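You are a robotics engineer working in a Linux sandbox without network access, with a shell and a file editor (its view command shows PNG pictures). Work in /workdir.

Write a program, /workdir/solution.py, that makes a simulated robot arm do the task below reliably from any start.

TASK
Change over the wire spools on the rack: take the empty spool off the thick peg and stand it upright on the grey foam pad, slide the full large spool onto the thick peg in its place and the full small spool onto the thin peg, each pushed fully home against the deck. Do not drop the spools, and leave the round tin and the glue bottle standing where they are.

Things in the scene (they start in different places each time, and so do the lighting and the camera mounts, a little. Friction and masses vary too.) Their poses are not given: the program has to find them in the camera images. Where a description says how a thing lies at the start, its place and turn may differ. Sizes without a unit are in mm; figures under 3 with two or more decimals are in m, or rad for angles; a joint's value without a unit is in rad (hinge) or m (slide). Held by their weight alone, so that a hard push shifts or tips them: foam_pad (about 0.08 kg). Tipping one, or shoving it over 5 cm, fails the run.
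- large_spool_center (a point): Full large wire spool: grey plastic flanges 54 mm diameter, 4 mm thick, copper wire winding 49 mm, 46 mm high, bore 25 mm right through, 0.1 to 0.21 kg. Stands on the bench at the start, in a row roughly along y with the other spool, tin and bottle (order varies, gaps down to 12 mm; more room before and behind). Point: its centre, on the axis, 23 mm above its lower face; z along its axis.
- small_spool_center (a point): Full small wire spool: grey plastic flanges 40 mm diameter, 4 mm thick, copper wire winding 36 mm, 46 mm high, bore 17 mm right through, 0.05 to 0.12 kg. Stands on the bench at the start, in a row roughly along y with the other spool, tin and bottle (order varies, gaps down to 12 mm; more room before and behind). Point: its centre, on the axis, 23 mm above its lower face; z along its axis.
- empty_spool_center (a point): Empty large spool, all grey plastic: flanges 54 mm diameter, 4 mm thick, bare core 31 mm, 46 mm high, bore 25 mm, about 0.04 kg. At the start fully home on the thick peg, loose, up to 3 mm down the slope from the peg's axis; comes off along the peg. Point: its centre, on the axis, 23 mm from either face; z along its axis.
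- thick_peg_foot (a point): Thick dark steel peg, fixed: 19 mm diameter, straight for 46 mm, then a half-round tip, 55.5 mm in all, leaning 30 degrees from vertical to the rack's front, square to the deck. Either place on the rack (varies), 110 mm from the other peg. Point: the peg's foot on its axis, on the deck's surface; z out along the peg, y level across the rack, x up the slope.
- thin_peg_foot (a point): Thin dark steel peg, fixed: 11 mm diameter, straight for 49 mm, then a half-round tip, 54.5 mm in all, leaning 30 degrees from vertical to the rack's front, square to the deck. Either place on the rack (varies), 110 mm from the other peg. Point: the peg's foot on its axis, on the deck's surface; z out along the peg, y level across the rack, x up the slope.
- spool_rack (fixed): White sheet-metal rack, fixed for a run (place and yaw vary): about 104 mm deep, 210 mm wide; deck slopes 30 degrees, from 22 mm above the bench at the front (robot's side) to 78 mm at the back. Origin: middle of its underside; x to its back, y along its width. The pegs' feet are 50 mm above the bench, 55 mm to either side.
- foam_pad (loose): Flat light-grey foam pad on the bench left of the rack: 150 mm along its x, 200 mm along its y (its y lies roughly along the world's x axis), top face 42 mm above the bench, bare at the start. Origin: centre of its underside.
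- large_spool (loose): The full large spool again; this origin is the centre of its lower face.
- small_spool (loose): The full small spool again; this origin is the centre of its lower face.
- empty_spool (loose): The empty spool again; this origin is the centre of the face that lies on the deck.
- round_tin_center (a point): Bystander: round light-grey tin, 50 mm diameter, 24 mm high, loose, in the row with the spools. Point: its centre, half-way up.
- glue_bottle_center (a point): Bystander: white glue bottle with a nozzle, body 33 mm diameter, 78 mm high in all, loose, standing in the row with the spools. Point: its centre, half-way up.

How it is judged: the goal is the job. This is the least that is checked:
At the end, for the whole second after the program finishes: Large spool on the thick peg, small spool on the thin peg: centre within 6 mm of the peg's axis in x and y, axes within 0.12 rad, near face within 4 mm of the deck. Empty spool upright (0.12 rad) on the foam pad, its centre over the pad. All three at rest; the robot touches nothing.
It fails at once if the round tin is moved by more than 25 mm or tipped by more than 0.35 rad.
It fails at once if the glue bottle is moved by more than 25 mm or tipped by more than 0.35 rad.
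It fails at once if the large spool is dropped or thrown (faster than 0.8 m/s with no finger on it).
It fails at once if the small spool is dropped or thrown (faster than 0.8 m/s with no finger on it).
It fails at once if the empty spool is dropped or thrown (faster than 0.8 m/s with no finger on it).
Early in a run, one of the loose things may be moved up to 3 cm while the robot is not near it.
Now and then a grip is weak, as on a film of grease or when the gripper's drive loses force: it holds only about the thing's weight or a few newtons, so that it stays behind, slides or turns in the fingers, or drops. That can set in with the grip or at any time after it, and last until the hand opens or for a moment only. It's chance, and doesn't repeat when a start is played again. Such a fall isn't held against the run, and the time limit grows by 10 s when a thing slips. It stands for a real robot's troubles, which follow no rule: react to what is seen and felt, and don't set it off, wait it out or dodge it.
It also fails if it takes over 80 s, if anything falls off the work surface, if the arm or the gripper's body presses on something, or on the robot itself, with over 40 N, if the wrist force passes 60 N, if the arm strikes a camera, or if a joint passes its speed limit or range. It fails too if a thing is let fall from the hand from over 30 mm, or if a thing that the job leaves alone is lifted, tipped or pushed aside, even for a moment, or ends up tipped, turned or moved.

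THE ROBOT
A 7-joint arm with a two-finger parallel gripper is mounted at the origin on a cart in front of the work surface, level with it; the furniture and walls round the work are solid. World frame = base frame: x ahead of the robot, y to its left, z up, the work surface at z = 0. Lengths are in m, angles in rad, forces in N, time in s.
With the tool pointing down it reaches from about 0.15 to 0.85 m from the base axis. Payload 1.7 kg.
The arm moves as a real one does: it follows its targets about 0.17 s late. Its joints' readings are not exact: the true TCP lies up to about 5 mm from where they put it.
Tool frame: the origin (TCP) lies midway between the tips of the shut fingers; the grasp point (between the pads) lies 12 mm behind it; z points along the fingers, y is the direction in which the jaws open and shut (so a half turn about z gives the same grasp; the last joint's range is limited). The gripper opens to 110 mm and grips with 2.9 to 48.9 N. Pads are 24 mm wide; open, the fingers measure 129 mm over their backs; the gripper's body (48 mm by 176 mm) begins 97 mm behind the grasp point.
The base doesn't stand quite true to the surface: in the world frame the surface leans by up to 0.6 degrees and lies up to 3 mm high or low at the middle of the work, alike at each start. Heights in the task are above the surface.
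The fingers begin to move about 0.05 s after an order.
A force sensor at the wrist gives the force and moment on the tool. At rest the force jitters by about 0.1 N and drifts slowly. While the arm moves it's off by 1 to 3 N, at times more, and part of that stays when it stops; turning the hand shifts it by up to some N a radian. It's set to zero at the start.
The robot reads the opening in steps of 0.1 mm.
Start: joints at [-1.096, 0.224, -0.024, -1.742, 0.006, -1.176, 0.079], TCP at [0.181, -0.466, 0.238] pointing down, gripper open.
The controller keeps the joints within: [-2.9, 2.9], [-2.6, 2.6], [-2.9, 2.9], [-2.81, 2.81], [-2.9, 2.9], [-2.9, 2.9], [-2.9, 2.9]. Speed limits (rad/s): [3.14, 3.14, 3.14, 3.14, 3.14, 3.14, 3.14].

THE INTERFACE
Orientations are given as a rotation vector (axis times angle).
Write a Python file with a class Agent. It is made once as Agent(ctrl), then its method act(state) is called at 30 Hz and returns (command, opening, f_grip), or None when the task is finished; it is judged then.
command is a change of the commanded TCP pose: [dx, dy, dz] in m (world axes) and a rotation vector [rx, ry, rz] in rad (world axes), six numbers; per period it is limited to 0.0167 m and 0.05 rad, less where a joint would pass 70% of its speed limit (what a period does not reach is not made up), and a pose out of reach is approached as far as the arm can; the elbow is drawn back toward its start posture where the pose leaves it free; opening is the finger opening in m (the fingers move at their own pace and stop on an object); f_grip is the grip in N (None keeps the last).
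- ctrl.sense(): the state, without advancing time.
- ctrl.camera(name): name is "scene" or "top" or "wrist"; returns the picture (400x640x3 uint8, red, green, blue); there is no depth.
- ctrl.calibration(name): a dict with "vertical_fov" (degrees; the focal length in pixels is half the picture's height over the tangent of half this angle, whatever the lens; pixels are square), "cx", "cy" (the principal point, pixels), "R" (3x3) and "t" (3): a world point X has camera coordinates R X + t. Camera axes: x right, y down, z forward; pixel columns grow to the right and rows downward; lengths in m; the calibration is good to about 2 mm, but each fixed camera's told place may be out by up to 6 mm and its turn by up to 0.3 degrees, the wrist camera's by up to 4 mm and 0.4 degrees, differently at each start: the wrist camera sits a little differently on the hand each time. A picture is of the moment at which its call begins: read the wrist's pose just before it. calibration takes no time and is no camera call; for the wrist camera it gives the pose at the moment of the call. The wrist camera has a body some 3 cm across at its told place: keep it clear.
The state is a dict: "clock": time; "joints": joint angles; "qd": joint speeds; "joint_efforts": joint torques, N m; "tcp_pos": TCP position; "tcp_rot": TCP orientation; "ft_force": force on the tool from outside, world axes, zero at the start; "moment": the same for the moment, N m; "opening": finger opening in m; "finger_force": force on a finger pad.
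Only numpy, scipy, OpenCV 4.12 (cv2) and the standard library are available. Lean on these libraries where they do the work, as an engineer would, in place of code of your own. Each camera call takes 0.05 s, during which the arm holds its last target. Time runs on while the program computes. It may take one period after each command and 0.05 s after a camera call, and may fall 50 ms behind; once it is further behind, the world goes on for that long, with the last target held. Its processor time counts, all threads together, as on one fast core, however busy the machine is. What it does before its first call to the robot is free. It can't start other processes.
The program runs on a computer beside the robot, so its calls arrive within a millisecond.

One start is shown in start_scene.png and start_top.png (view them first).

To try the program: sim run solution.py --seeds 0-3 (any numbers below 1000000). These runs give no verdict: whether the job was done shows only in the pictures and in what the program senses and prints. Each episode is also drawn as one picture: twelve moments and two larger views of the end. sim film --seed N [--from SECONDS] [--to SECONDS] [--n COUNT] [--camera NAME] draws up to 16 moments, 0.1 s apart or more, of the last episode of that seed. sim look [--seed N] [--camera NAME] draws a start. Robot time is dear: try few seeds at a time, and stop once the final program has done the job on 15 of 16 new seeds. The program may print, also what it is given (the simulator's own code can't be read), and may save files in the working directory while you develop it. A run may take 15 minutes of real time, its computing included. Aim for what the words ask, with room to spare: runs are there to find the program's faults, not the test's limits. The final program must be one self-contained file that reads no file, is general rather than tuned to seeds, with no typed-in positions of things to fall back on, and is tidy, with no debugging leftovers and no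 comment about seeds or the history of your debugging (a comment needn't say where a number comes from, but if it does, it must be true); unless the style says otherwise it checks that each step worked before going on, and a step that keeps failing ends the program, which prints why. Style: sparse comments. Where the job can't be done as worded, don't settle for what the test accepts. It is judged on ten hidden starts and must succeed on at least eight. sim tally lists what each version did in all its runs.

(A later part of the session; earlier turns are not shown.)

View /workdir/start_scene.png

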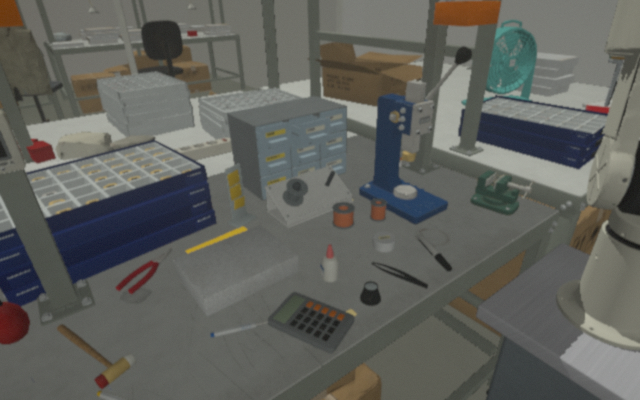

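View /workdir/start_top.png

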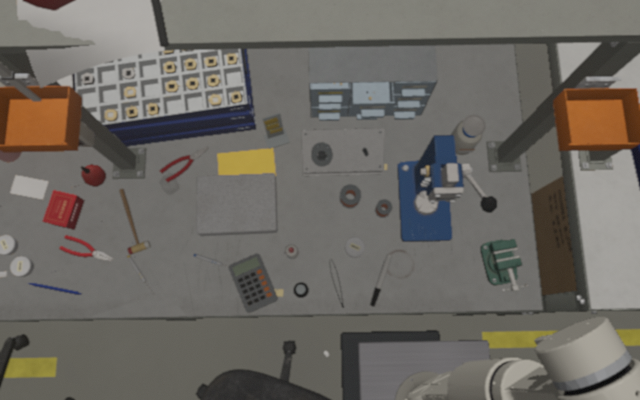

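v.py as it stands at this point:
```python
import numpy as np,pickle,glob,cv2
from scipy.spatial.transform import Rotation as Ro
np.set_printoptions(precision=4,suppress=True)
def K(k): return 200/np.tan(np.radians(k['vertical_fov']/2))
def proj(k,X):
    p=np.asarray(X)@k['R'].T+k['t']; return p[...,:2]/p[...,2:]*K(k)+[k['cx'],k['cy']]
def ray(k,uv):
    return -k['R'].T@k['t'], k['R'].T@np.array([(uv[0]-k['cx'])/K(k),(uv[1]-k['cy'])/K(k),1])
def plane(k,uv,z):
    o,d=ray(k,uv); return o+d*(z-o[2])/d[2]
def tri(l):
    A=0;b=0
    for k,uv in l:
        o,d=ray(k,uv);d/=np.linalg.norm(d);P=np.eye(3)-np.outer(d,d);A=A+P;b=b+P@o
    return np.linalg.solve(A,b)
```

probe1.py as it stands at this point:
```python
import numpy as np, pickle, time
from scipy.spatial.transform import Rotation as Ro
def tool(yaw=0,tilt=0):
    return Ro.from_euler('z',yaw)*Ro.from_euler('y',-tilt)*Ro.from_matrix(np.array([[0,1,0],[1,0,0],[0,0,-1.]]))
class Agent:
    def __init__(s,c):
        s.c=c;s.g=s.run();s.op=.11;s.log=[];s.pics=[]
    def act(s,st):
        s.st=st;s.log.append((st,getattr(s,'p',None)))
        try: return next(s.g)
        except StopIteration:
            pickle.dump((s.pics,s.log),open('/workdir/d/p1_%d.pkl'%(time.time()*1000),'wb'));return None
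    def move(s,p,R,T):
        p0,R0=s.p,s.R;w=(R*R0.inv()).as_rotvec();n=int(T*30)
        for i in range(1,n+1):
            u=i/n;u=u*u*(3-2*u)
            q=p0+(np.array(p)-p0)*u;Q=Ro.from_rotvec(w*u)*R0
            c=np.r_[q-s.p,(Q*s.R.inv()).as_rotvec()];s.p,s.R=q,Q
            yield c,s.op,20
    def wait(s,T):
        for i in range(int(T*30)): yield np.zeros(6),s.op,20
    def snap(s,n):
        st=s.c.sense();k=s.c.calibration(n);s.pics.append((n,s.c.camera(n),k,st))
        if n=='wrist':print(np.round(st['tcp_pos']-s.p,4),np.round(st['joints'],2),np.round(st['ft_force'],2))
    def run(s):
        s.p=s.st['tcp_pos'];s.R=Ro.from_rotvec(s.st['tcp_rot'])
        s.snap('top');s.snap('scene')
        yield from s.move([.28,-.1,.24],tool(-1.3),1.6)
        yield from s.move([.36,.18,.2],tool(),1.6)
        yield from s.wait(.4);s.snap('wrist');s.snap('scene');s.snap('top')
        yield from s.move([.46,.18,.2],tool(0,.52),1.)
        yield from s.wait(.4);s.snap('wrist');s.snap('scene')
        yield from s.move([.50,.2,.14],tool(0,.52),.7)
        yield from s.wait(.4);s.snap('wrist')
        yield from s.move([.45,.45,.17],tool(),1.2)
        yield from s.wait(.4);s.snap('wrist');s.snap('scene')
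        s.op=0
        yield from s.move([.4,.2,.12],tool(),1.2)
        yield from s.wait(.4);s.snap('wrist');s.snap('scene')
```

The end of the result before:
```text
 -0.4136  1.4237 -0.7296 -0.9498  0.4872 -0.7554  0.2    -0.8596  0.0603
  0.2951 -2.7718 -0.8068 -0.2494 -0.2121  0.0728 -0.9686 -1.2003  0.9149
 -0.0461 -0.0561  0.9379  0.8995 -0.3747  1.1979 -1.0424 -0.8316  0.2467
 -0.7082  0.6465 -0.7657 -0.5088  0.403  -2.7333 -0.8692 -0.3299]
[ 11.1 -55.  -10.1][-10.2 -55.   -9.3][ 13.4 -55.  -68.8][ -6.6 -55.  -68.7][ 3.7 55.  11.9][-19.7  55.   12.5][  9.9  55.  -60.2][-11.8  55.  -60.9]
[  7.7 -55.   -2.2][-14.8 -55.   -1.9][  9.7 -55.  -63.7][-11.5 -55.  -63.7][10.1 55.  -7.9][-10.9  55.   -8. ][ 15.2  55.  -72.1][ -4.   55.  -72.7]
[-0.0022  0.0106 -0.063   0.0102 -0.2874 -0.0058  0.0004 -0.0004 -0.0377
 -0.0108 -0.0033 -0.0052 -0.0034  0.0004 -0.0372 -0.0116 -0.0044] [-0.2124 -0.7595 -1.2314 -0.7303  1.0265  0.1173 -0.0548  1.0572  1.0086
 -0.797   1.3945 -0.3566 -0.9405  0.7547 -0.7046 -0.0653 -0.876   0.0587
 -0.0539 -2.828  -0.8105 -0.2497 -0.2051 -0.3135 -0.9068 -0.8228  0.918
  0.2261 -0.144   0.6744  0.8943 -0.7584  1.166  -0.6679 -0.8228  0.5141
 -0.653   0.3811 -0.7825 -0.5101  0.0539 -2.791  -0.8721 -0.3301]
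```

```bash
cd /workdir; cat >> g.py <<'E'
print('----')
U=np.array([[(353,68),(372,224),(70,280),(104,488),(140,488),(1211,65),(1203,218),(1354,270),(1340,485),(1310,485)],[(380,72),(397,231),(110,290),(143,501),(178,501),(1241,70),(1233,225),(1398,280),(1383,492),(1353,492)]])/5-.5+[130,215]
def f(x):
    z0,w,z1,t=x[:4]
    X=np.array([(a*w,s*(.055+dy),z) for s in(-1,1) for a,dy,z in((1,0,z0),(-1,0,z0),(1,t,z1),(-1,t,z1),(-1,0,z1))])
    r=[]
    for i in range(2):
        d=x[4+6*i:10+6*i];c=-kt['R'].T@kt['t']+d[:3];Rc=Ro.from_rotvec(d[3:]).as_matrix()@kt['R']
        r+=[(proj(dict(k,R=Rc,t=-Rc@c),X)-U[i]).ravel()/.3,d[:3]/.002,d[3:]/.004]
    return np.concatenate(r)
s=least_squares(f,np.r_[0,.012,-.045,.003,np.zeros(12)]);print(s.x,s.fun*.3)
E
python3 g.py | sed -n '/----/,$p'
```

```text
----
[-0.0034  0.0109 -0.06    0.003   0.0014  0.0028 -0.0003 -0.002  -0.0006
 -0.0048  0.0022 -0.0015  0.0003 -0.001  -0.0038 -0.0061] [ 0.1293 -0.1257 -0.2689 -0.0885  0.165  -0.3529  0.3157  0.2632 -0.4061
  0.233  -0.0184 -0.2765  0.2835  0.3634  0.1916  0.4854  0.0627 -0.2897
 -0.4048 -0.2595  0.215   0.4269 -0.0511 -0.1529 -0.0457 -0.3576  0.1592
  0.3854  0.0529 -0.1158  0.0187 -0.1359  0.1497 -0.0227 -0.3297 -0.0698
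 -0.0658 -0.2465  0.0802  0.0058  0.3288  0.1588  0.0577 -0.0121 -0.4178
  0.0346  0.3262 -0.2198  0.0511 -0.0759 -0.2828 -0.4552]
```

```bash
cd /workdir; python3 - <<'E'
s=open('probe1.py').read()
s=s[:s.index("        yield from s.move([.28")].replace('p1_','p2_').replace("        if n=='wrist':print","        if 0:print")
s+='''        s.snap('wrist')
        yield from s.move([.25,-.1,.23],tool(-1.3),1.2)
        yield from s.move([.40,.13,.20],tool(),1.2)
        yield from s.wait(.3);s.snap('wrist')
        yield from s.move([.47,.27,.20],tool(),.7)
        yield from s.wait(.3);s.snap('wrist')
        yield from s.move([.44,.43,.20],tool(),.7)
        yield from s.wait(.3);s.snap('wrist')
'''
open('probe2.py','w').write(s)
E
for s in 5 7 8 9 13 17 20 21 23 25; do sim run probe2.py --seeds $s | head -2; mv d/p2_1*.pkl d/s$s.pkl; done
python3 -c "
from v import *
L=[pickle.load(open(f'd/s{s}.pkl','rb'))[0] for s in (5,7,8,9,13,17,20,21,23,25)]
for j in (0,1): cv2.imwrite(f'm{j}.png',np.vstack([np.hstack([p[1][:345,:,::-1] for p in l[3:]]) for l in L[5*j:5*j+5]]))
"
```

View /workdir/m0.png

View /workdir/m1.png

```text
seed 5: ran (6.3 s)
  peaks (forces smoothed over 0.04 s; joint_speed as a share of its limit): {'wrist_N': 1.32, 'joint_speed': 0.25}
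seed 7: ran (6.3 s)
  peaks (forces smoothed over 0.04 s; joint_speed as a share of its limit): {'wrist_N': 1.32, 'joint_speed': 0.25}
seed 8: ran (6.3 s)
  peaks (forces smoothed over 0.04 s; joint_speed as a share of its limit): {'wrist_N': 1.32, 'joint_speed': 0.25}
seed 9: ran (6.3 s)
  peaks (forces smoothed over 0.04 s; joint_speed as a share of its limit): {'wrist_N': 1.32, 'joint_speed': 0.25}
seed 13: ran (6.3 s)
  peaks (forces smoothed over 0.04 s; joint_speed as a share of its limit): {'wrist_N': 1.32, 'joint_speed': 0.25}
seed 17: ran (6.3 s)
  peaks (forces smoothed over 0.04 s; joint_speed as a share of its limit): {'wrist_N': 1.31, 'joint_speed': 0.25}
seed 20: ran (6.3 s)
  peaks (forces smoothed over 0.04 s; joint_speed as a share of its limit): {'wrist_N': 1.32, 'joint_speed': 0.25}
seed 21: ran (6.3 s)
  peaks (forces smoothed over 0.04 s; joint_speed as a share of its limit): {'wrist_N': 1.32, 'joint_speed': 0.25}
seed 23: ran (6.3 s)
  peaks (forces smoothed over 0.04 s; joint_speed as a share of its limit): {'wrist_N': 1.32, 'joint_speed': 0.25}
seed 25: ran (6.3 s)
  peaks (forces smoothed over 0.04 s; joint_speed as a share of its limit): {'wrist_N': 1.32, 'joint_speed': 0.25}
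```

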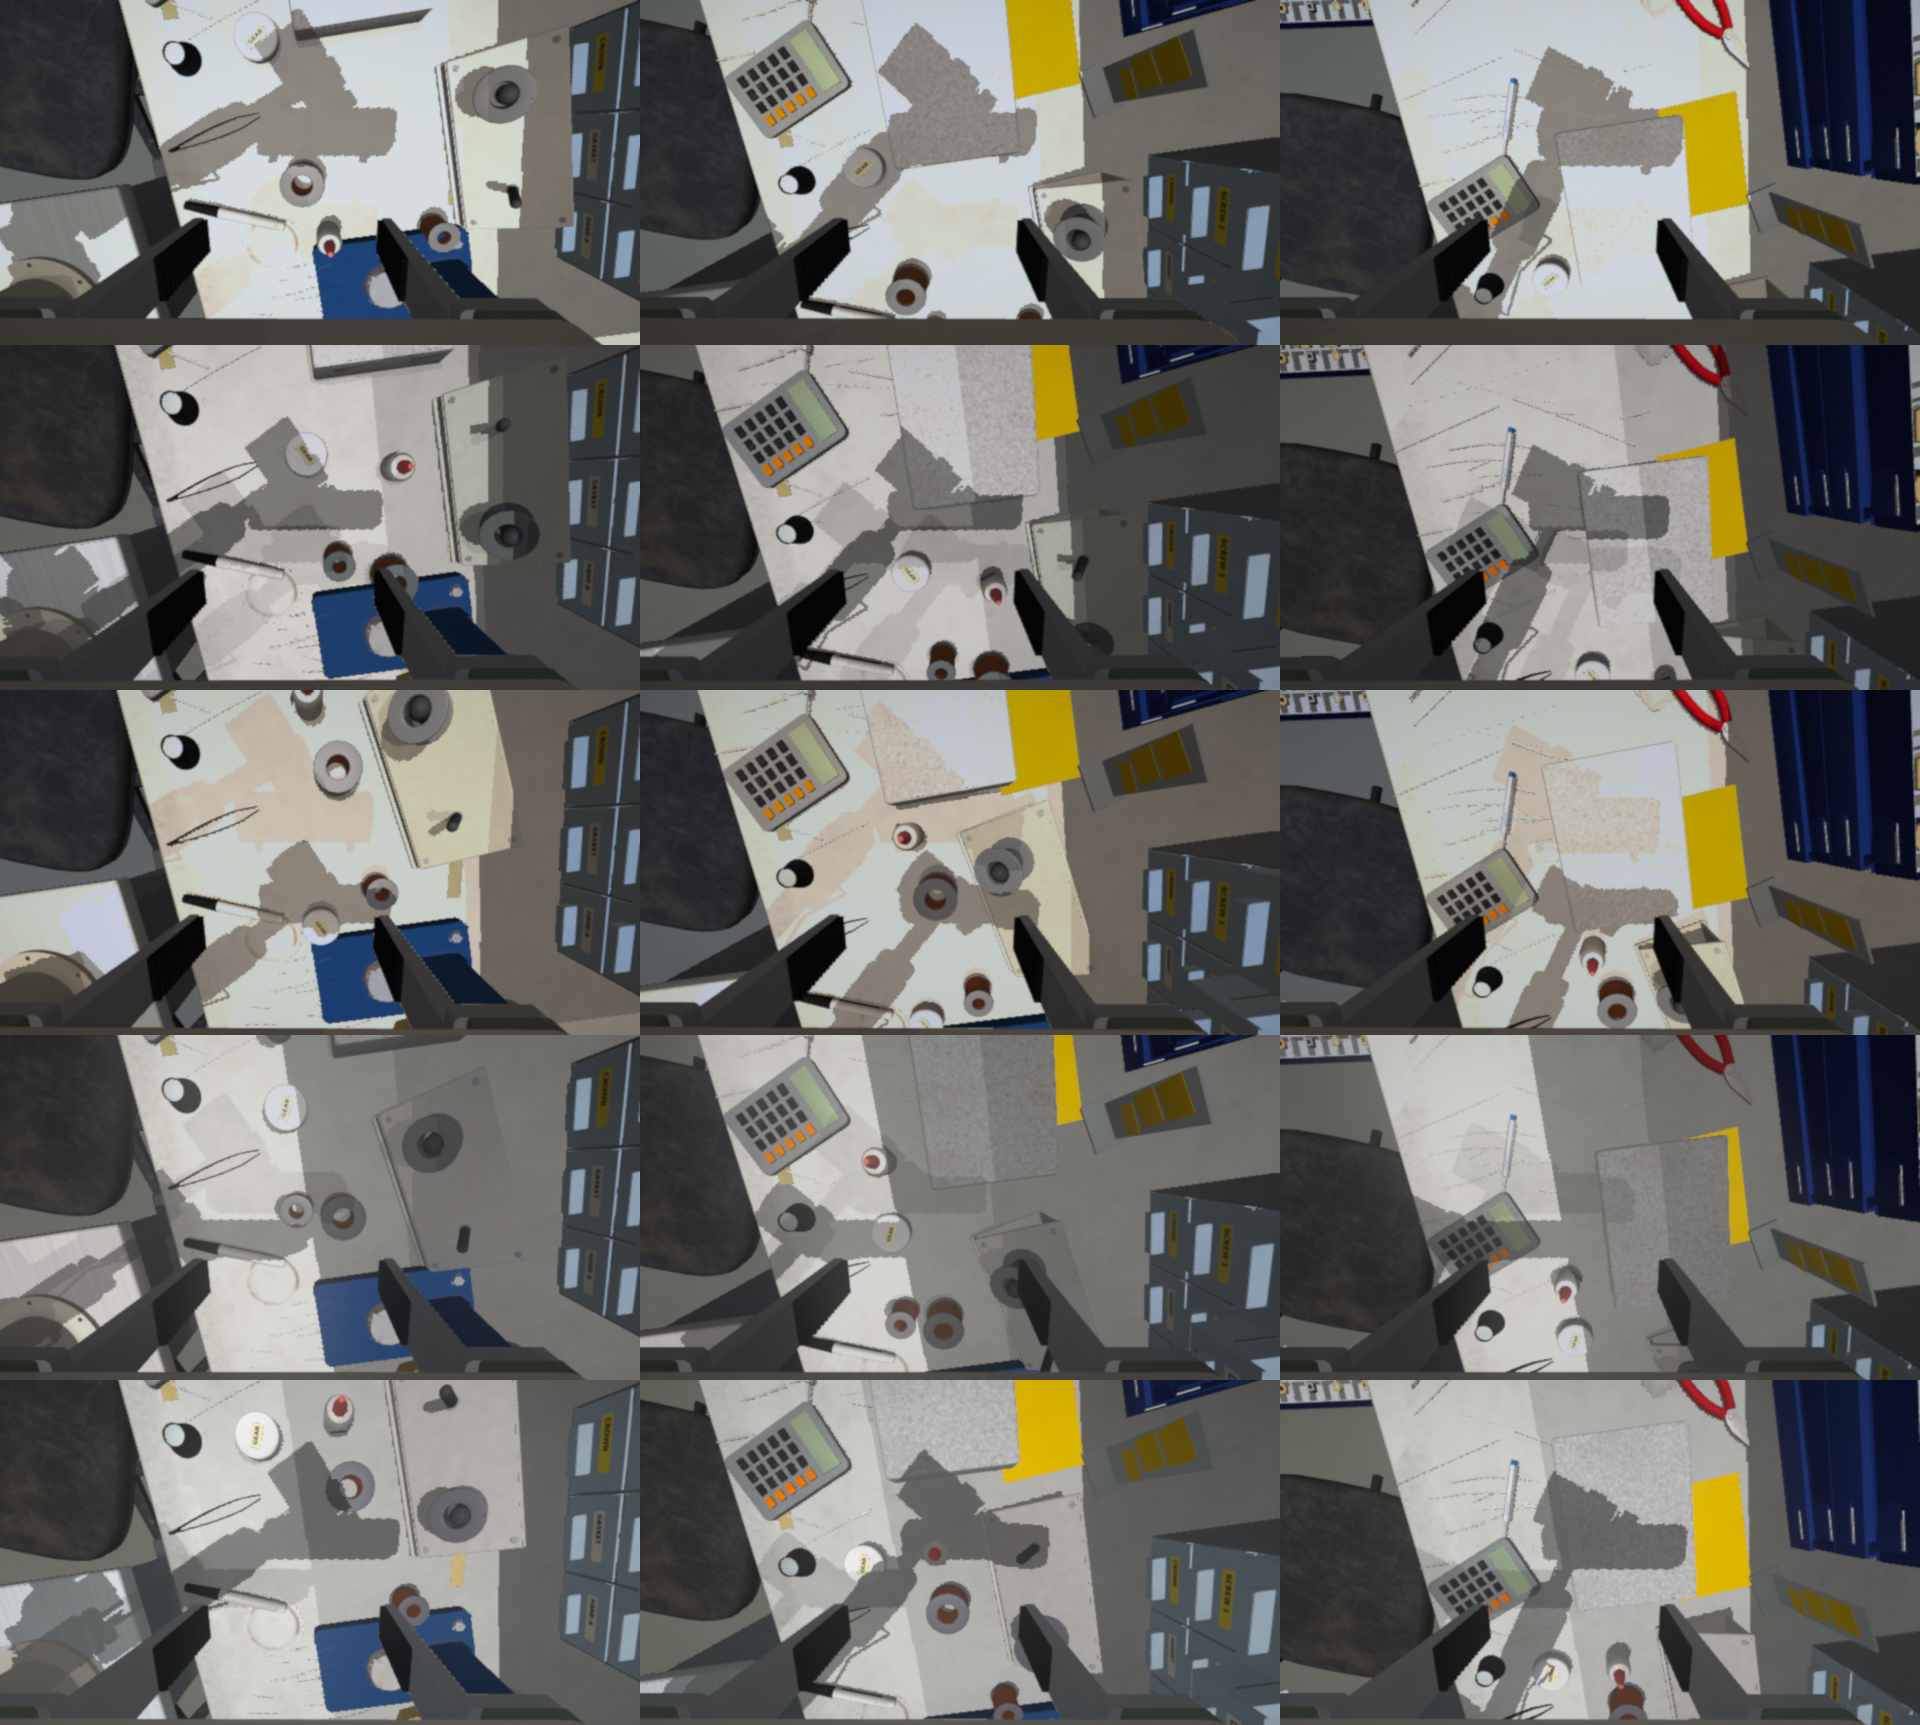

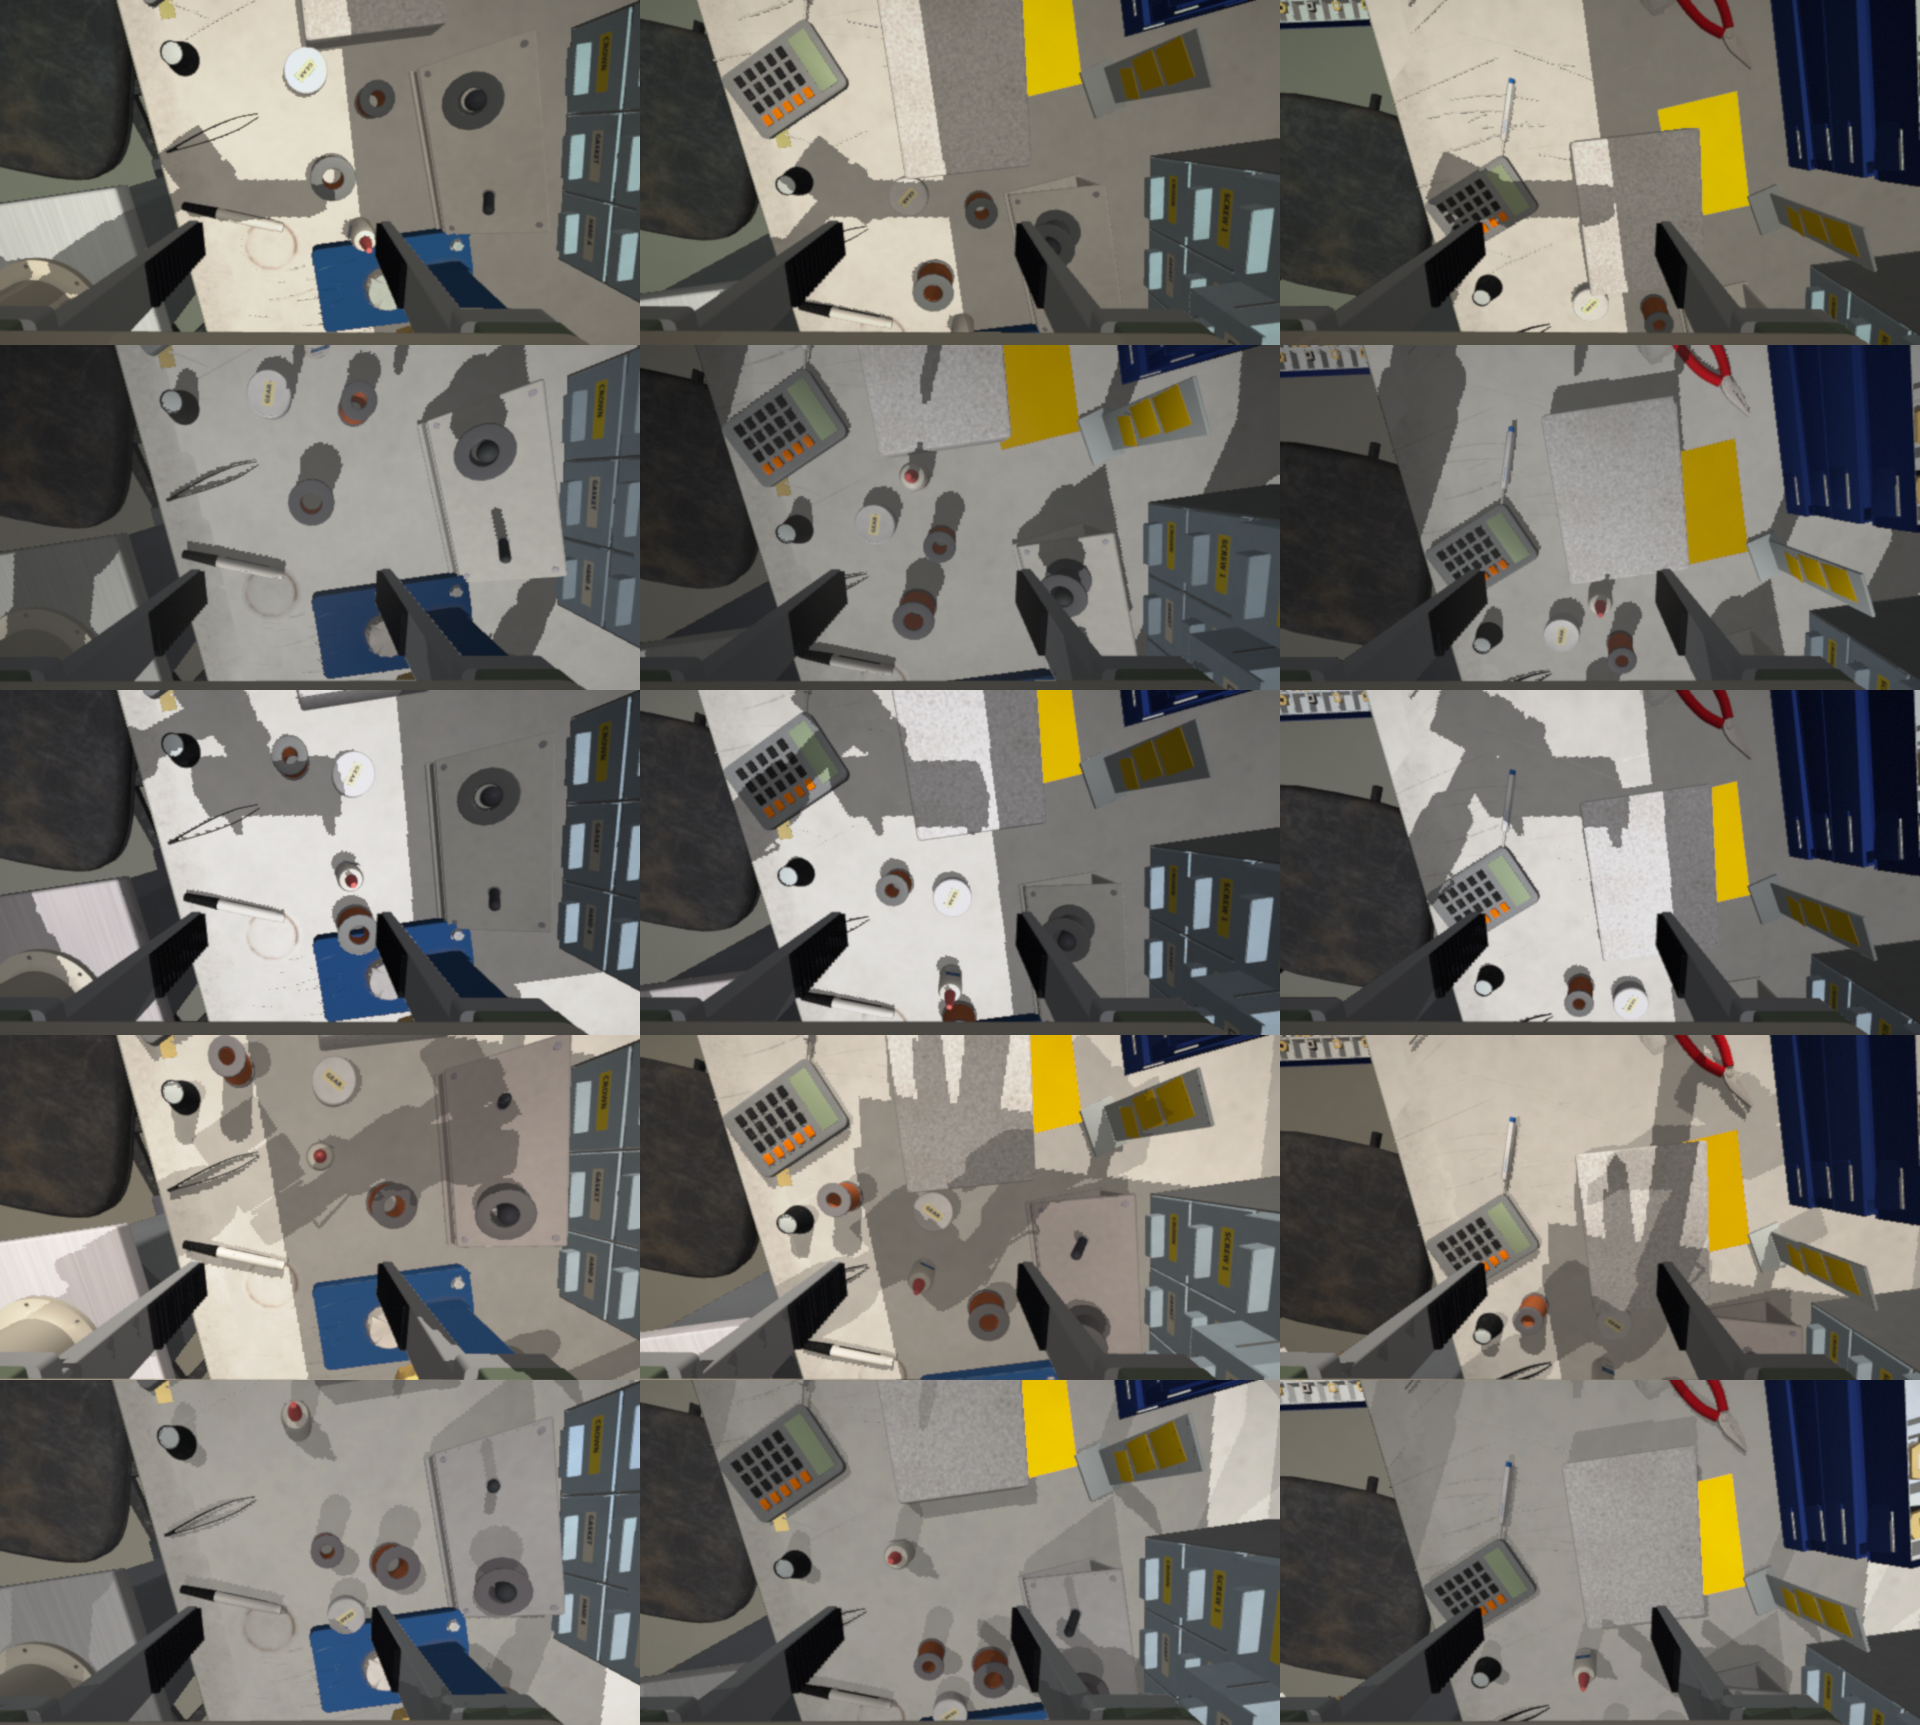

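```bash
cd /workdir; cat > vis.py <<'E'
"""Changes over the wire spools on the rack.

Things are found by matching their outlines to picture edges: a grid search
first, then a least-squares fit in close wrist-camera views.  Contacts are
made slowly and steered by the wrist force.
"""
from collections import namedtuple
from functools import partial

import cv2
import numpy as np
from scipy.ndimage import maximum_filter
from scipy.optimize import least_squares
from scipy.spatial.transform import Rotation

cv2.setNumThreads(1)

X, Y, Z = np.eye(3)
Spool = namedtuple("Spool", "name flange core bore")  # radii
Peg = namedtuple("Peg", "radius length")
LARGE = Spool("large spool", 0.027, 0.0245, 0.0125)
SMALL = Spool("small spool", 0.020, 0.018, 0.0085)
EMPTY = Spool("empty spool", 0.027, 0.0155, 0.0125)
THICK, THIN = Peg(0.0095, 0.0555), Peg(0.0055, 0.0545)
HEIGHT, FLANGE = 0.046, 0.004
SLOPE, PEG_GAP, PEG_FOOT = np.radians(30), 0.110, 0.050
PAD_SIZE = np.array([0.150, 0.200, 0.042])
TIN_RADIUS, TIN_HEIGHT = 0.025, 0.024
BOTTLE_RADIUS, BOTTLE_HEIGHT = 0.0165, 0.078
FULL_OPEN = 0.110


# ---------------------------------------------------------------- geometry

def rot(vector):
    return Rotation.from_rotvec(vector).as_matrix()


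def rotvec(matrix):
    return Rotation.from_matrix(matrix).as_rotvec()


def unit(v):
    return v / (np.linalg.norm(v, axis=-1, keepdims=True) + 1e-12)


class Pose:
    def __init__(self, p=(0, 0, 0), R=np.eye(3)):
        self.p, self.R = np.array(p, float), R

    def __call__(self, points):
        return np.asarray(points) @ self.R.T + self.p

    def __matmul__(self, other):
        return Pose(self(other.p), self.R @ other.R)

    def inv(self):
        return Pose(-self.R.T @ self.p, self.R.T)

    def shifted(self, d):
        return Pose(self.p + d, self.R)

    def along(self, distance):
        return self.shifted(distance * self.R[:, 2])

    @property
    def yaw(self):
        return np.arctan2(-self.R[0, 1], self.R[1, 1])


def box(x, y, z):
    return np.array([(a, b, c) for a in x for b in y for c in z])


# ---------------------------------------------------------------- outlines
# An outline maps the eye point to rows (point, tangent), in the thing's frame.

def segment(a, b, n):
    a, b = np.array(a, float), np.array(b, float)
    points = a + np.outer((np.arange(n) + 0.5) / n, b - a)
    return np.hstack([points, np.tile(unit(b - a), (n, 1))])


def circle(radius, z, n, centre=(0, 0)):
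    a = np.arange(n) * 2 * np.pi / n
    c, s = np.cos(a), np.sin(a)
    return np.column_stack([centre[0] + radius * c, centre[1] + radius * s,
                            np.full(n, z), -s, c, np.zeros(n)])


def facing(ring, eye):
    return np.sum(ring[:, :2] * (eye[:2] - ring[:, :2]), axis=1) > 0


def hidden_by_disc(edges, eye, radius, z):
    points = edges[:, :3]
    share = (z - points[:, 2]) / (eye[2] - points[:, 2])
    crossing = points + share[:, None] * (eye - points)
    return (share > 0) & (share < 1) & (np.hypot(*crossing[:, :2].T) < radius)


def spool_outline(spool, eye):
    """Origin at the centre of the lower face."""
    rim = circle(spool.flange, HEIGHT, 40)
    rim[facing(rim, eye), 2] -= FLANGE
    bore = circle(spool.bore, HEIGHT, 20)
    if spool is not EMPTY:
        bore[~facing(bore, eye), 2] -= FLANGE
    foot = circle(spool.flange, 0.0, 24)
    foot = foot[facing(foot, eye) & ~hidden_by_disc(foot, eye, spool.flange + 0.002, HEIGHT - FLANGE)]
    return np.vstack([rim, bore, foot])


def peg_outline(peg, eye):
    ball = (peg.length - peg.radius) * Z
    sight = unit(eye - ball)
    side = unit(np.cross(Z, sight))
    up = np.cross(sight, side)
    a = np.linspace(0, np.pi, 12)[:, None]
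    tip = np.hstack([ball + peg.radius * (np.cos(a) * side + np.sin(a) * up),
                     np.cos(a) * up - np.sin(a) * side])
    foot = circle(peg.radius, 0.0, 12)
    flanks = [segment(s * peg.radius * side, ball + s * peg.radius * side, 8) for s in (-1, 1)]
    return np.vstack([tip, foot[facing(foot, eye)], *flanks])


def placed(outline, pose, eye):
    edges = outline(pose.inv()(eye))
    return np.hstack([pose(edges[:, :3]), edges[:, 3:] @ pose.R.T])


def rack_outline(side, eye):
    """The rack at the start, in the thick peg's frame; the thin peg is towards side * y."""
    thick = peg_outline(THICK, eye)
    parts = [thick[thick[:, 2] > HEIGHT],
             placed(partial(spool_outline, EMPTY), Pose(-0.0015 * X), eye),
             placed(partial(peg_outline, THIN), Pose(side * PEG_GAP * Y), eye)]
    parts += [circle(0.003, 0.001, 8, (x, side * PEG_GAP / 2 + y))
              for x in (-SCREW[0], SCREW[0]) for y in (-SCREW[1], SCREW[1])]
    return np.vstack(parts)

SCREW = (0.046, 0.095)

def tin_outline(eye):
    foot = circle(TIN_RADIUS, 0.0, 24)
    return np.vstack([circle(TIN_RADIUS, TIN_HEIGHT, 40), foot[facing(foot, eye)]])


def foam_outline(eye):
    corners = np.array([(1, 1, 2), (-1, 1, 2), (-1, -1, 2), (1, -1, 2)]) * PAD_SIZE / 2
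    parts = []
    for a, b in zip(corners, np.roll(corners, 1, axis=0)):
        parts.append(segment(a, b, 14))
        if np.dot((a + b)[:2], (eye - a)[:2]) > 0:
            parts.append(segment(a * (1, 1, 0), b * (1, 1, 0), 8))
    return np.vstack(parts)

FP = [-0.002, 0.011, -0.060, 0.003]
def finger_outline(eye):
    """The black finger pads of the open hand, in the tool frame."""
    tip, half, root, thickness = FP
    parts = []
    for s in (-1, 1):
        face, back = s * FULL_OPEN / 2, s * (FULL_OPEN / 2 + thickness)
        parts += [segment((half, face, tip), (-half, face, tip), 12),
                  segment((-half, face, tip), (-half, face, root), 16),
                  segment((half, back, tip), (half, back, root), 16),
                  segment((half, back, root), (-half, back, root), 12)]
    return np.vstack(parts)


# ---------------------------------------------------------------- vision

class View:
    """A picture, its edge maps and the transform from the world to its camera."""

    def __init__(self, image, calibration, camera, slack=0.0):
        self.image, self.camera, self.slack = image, camera, slack
        self.focal = float(image.shape[0] / 2 / np.tan(np.radians(calibration["vertical_fov"]) / 2))
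        self.centre = np.float32([calibration["cx"], calibration["cy"]])
        self.smooth = cv2.GaussianBlur(image.astype(np.float32), (0, 0), 0.7)
        self.gx = cv2.Scharr(self.smooth, -1, 1, 0, scale=1 / 32)
        self.gy = cv2.Scharr(self.smooth, -1, 0, 1, scale=1 / 32)
        self.clear = np.ones(image.shape[:2], np.float32)
        mean = np.full((1, 3), 1 / 3, np.float32)
        xx, yy, xy = (cv2.transform(a * b, mean) for a, b in
                      ((self.gx, self.gx), (self.gy, self.gy), (self.gx, self.gy)))
        norm = xx + yy + (0.8 + 0.012 * cv2.transform(self.smooth, mean)) ** 2
        # Edge direction as a doubled angle: it does not matter which side is lit.
        self.direction = cv2.GaussianBlur(cv2.merge([(xx - yy) / norm, 2 * xy / norm]), (0, 0), 0.7)

    @property
    def eye(self):
        return self.camera.inv().p

    def pixels(self, points):
        c = self.camera(points)
        return c[..., :2] / np.maximum(c[..., 2:], 0.01) * self.focal + self.centre

    def on_plane(self, pixels, z):
        rays = np.column_stack([(pixels - self.centre) / self.focal, np.ones(len(pixels))]) @ self.camera.R
        return self.eye + rays * (z - self.eye[2]) / rays[:, 2:]

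    def normals(self, edges):
        t = unit(self.pixels(edges[:, :3] + 1e-4 * edges[:, 3:]) - self.pixels(edges[:, :3]))
        return np.column_stack([t[:, 1], -t[:, 0]])

    def hide(self, corners):
        hull = cv2.convexHull(self.pixels(corners).astype(np.int32))
        cv2.fillConvexPoly(self.clear, hull, 0)
        cv2.fillConvexPoly(self.direction, hull, (0, 0))

    def hide_hand(self, tool, opening):
        gap = opening / 2 - 0.001
        for s in (-1, 1):
            self.hide(tool(np.vstack([box((-0.013, 0.013), (s * gap, s * (gap + 0.009)), (0.001,)),
                                      box((-0.014, 0.014), (s * gap, s * (gap + 0.022)), (-0.1,))])))
        self.hide(tool(box((-0.016, 0.025), (-0.09, 0.09), (-0.098, -0.15))))


def sample(image, pixels):
    return cv2.remap(image, pixels.astype(np.float32), None, cv2.INTER_LINEAR)


def match(view, outline, pose, shifts):
    """Mean agreement of the outline with the picture's edges, for each shift of the pose."""
    edges = placed(outline, pose, view.eye)
    nx, ny = view.normals(edges).T
    a, b = np.float32(shifts @ view.camera.R.T), np.float32(view.camera(edges[:, :3]))
    scale = view.focal / np.maximum(a[:, 2:] + b[:, 2], 0.01)
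    u, v = ((a[:, i:i + 1] + b[:, i]) * scale + view.centre[i] for i in (0, 1))
    found = cv2.remap(view.direction, u, v, cv2.INTER_LINEAR)
    wanted = np.float32(np.column_stack([nx * nx - ny * ny, 2 * nx * ny]))
    return found.reshape(len(shifts), -1) @ wanted.ravel() / len(edges)


def search(views, outline, pose, half, step=0.002, tile=28):
    """Scores the pose shifted over a level grid; returns the scores and the positions."""
    xs, ys = (np.arange(-h, h + step / 2, step) for h in np.broadcast_to(half, 2))
    grid = pose.p + np.stack(np.meshgrid(xs, ys, [0.0], indexing="ij"), -1)[:, :, 0]
    total = np.zeros(grid.shape[:2])
    for view in views:
        score = np.zeros_like(total)
        for i in range(0, len(xs), tile):
            for j in range(0, len(ys), tile):
                part = grid[i:i + tile, j:j + tile]
                middle = part.mean(axis=(0, 1))
                score[i:i + tile, j:j + tile] = match(
                    view, outline, Pose(middle, pose.R), part.reshape(-1, 3) - middle).reshape(part.shape[:2])
        total += 0.2 * score + 0.8 * maximum_filter(score, 1 + 2 * round(view.slack / step))
    return total / len(views), grid


def peaks(score, grid, count):
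    tops = np.argwhere(score == maximum_filter(score, 9))
    tops = tops[np.argsort(-score[tuple(tops.T)])[:count]]
    return [(score[i, j], grid[i, j]) for i, j in tops]


def best_pose(views, outline, poses, half, step=0.002):
    found = []
    for pose in poses:
        score, p = peaks(*search(views, outline, pose, half, step), 1)[0]
        found.append((score, Pose(p, pose.R)))
    return max(found, key=lambda f: f[0])


def nearest_edges(view, edges, reach):
    """For each outline point: its normal, the edge pixel found along it, and a weight."""
    pixels, normals = view.pixels(edges[:, :3]), view.normals(edges)
    steps = np.arange(-reach - 1, reach + 1.1, 0.5)
    line = pixels[:, None] + steps[:, None] * normals[:, None]
    gx, gy = sample(view.gx, line), sample(view.gy, line)
    nx, ny = normals.T[:, :, None, None]
    across = np.linalg.norm(gx * nx + gy * ny, axis=2)
    along = np.linalg.norm(gx * ny - gy * nx, axis=2)
    left, middle, right = across[:, :-2], across[:, 1:-1], across[:, 2:]
    good = (middle >= left) & (middle > right) & (middle > np.maximum(1.5, 2 * along[:, 1:-1]))
    merit = good * np.sqrt(middle) * np.exp(-(steps[1:-1] / reach) ** 2)
    rows, k = np.arange(len(edges)), merit.argmax(axis=1)
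    a, b, c = left[rows, k], middle[rows, k], right[rows, k]
    offset = steps[k + 1] + np.clip(0.25 * (c - a) / np.maximum(2 * b - a - c, 1e-6), -0.5, 0.5)
    visible = sample(view.clear, line).min(axis=1) > 0.99
    weight = good[rows, k] * visible * b / (b + 3)
    return normals, pixels + offset[:, None] * normals, weight, visible


def fit(views, outline, prior, spread, start=None, reaches=(4, 2.5, 1.5)):
    """Fits a pose to the edges; spread is the prior's doubt in x, y, z and the turns about them.

    Returns the pose and the share of the visible outline that lies on an edge."""
    spread = np.array(spread, float)
    free = spread > 0

    def pose_at(q):
        d = np.zeros(6)
        d[free] = q * spread[free]
        return Pose(prior.p + d[:3], rot(d[3:]) @ prior.R)

    def misses(q):
        pose = pose_at(q)
        return np.concatenate([np.sum((view.pixels(pose(points)) - target) * normal, axis=1)
                               for view, points, normal, target, _, _ in pairs])

    def residuals(q):
        r = misses(q) / 0.5
        return np.concatenate([weights * np.sign(r) * np.sqrt(np.log1p(r * r)), q])

    start = start or prior
    q = np.r_[start.p - prior.p, rotvec(start.R @ prior.R.T)][free] / spread[free]
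    for reach in reaches:
        pose, pairs = pose_at(q), []
        for view in views:
            edges = placed(outline, pose, view.eye)
            pairs.append((view, pose.inv()(edges[:, :3]), *nearest_edges(view, edges, reach)))
        weights = np.concatenate([pair[4] for pair in pairs])
        q = least_squares(residuals, q, max_nfev=8, xtol=1e-3, ftol=1e-3).x
    visible = sum(pair[5].sum() for pair in pairs)
    return pose_at(q), np.sum((np.abs(misses(q)) < 1) & (weights > 0)) / max(visible, 30)


def camera_mount(shots):
    """The transform from tool to wrist camera, corrected by where the finger pads appear."""
    views = [View(image, calibration, told) for image, calibration, told in shots]
    told = views[0].camera
    pivot = Pose(views[0].eye)
    outline = partial(placed, finger_outline, pivot.inv())
    _, start = best_pose(views, outline, [pivot.along(z) for z in (-0.003, 0, 0.003)], 0.007, 0.0005)
    pose, share = fit(views, outline, pivot, [0.0025] * 3 + [0.004] * 3, start, (3, 2, 1.5))
    return told @ pose @ pivot.inv(), share
E
cat > t1.py <<'E'
from vis import *
import pickle,time,vis
np.set_printoptions(precision=4,suppress=True,linewidth=150)
SEEDS=(5,7,8,9,13,17,20,21,23,25)
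def toolp(st): return Pose(st['tcp_pos'],rot(st['tcp_rot']))
def load(s):
    P=pickle.load(open(f'd/s{s}.pkl','rb'))[0]
    W=[p for p in P if p[0]=='wrist']
    shots=[(im,k,Pose(k['t'],k['R'])@toolp(st)) for _,im,k,st in W]
    m,sh=camera_mount(shots)
    V=[]
    for _,im,k,st in W[1:]:
        v=View(im,k,m@toolp(st).inv(),.002);v.hide_hand(toolp(st),st['opening']);V.append(v)
    F=[View(im,k,Pose(k['t'],k['R']),.008) for n,im,k,st in P[:2]]
    return V,F,m,sh,shots
def draw(v,items,S=2):
    im=cv2.resize((v.image[...,::-1]*(.6+.4*v.clear[...,None])).astype(np.uint8),None,fx=S,fy=S,interpolation=cv2.INTER_CUBIC)
    for o,p in items:
        for u in (v.pixels(placed(o,p,v.eye)[:,:3])+.5)*S-.5:
            if np.abs(u).max()<1e4: cv2.circle(im,tuple((u*16).astype(int).tolist()),14,(0,255,0),-1,cv2.LINE_AA,4)
    return im
if __name__=='__main__':
    o=[];D=[]
    for s in SEEDS:
        t=time.process_time();V,F,m,sh,shots=load(s);told=shots[0][2]
        d=np.r_[(m.inv().p-told.inv().p)*1e3,np.degrees(rotvec(m.R.T@told.R))];D.append(d)
        print(s,round(sh,2),d,round(time.process_time()-t,2))
        v=V[0];v.camera=m;o.append(draw(v,[(finger_outline,Pose())],2)[380:720,100:1100])
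    print(np.mean(D,0),np.std(D,0))
    cv2.imwrite('m.png',np.vstack([np.hstack(o[i:i+2]) for i in range(0,10,2)]))
E
python3 t1.py
```

View /workdir/m.png

```text
5 0.94 [-2.6222 -0.7766 -1.7693  0.039  -0.0862 -0.0211] 0.12
7 0.94 [-0.223   1.7585  0.4     0.0283  0.1933  0.3773] 0.12
8 0.94 [ 0.8445  1.8369  0.4499  0.1467  0.0623 -0.0259] 0.1
9 0.95 [ 0.3196 -1.28    0.9692  0.0209 -0.1407  0.1239] 0.1
13 0.96 [ 0.4115 -1.4622  1.6079  0.142  -0.1148  0.0762] 0.09
17 0.96 [-2.3616  0.9574  2.2153  0.0972  0.0413 -0.0679] 0.09
20 0.95 [-0.483  -0.1149  1.1081 -0.1464  0.1793  0.2199] 0.1
21 0.95 [-1.174   0.6781  0.8137  0.1857 -0.0346  0.1973] 0.1
23 0.96 [ 0.5777 -0.0056  2.6844  0.1099  0.189  -0.0156] 0.1
25 0.96 [ 2.0192  2.3811  0.114  -0.2231 -0.1066  0.2042] 0.1
[-0.2691  0.3973  0.8593  0.04    0.0182  0.1068] [1.3706 1.2778 1.1683 0.1248 0.1267 0.1358]
```

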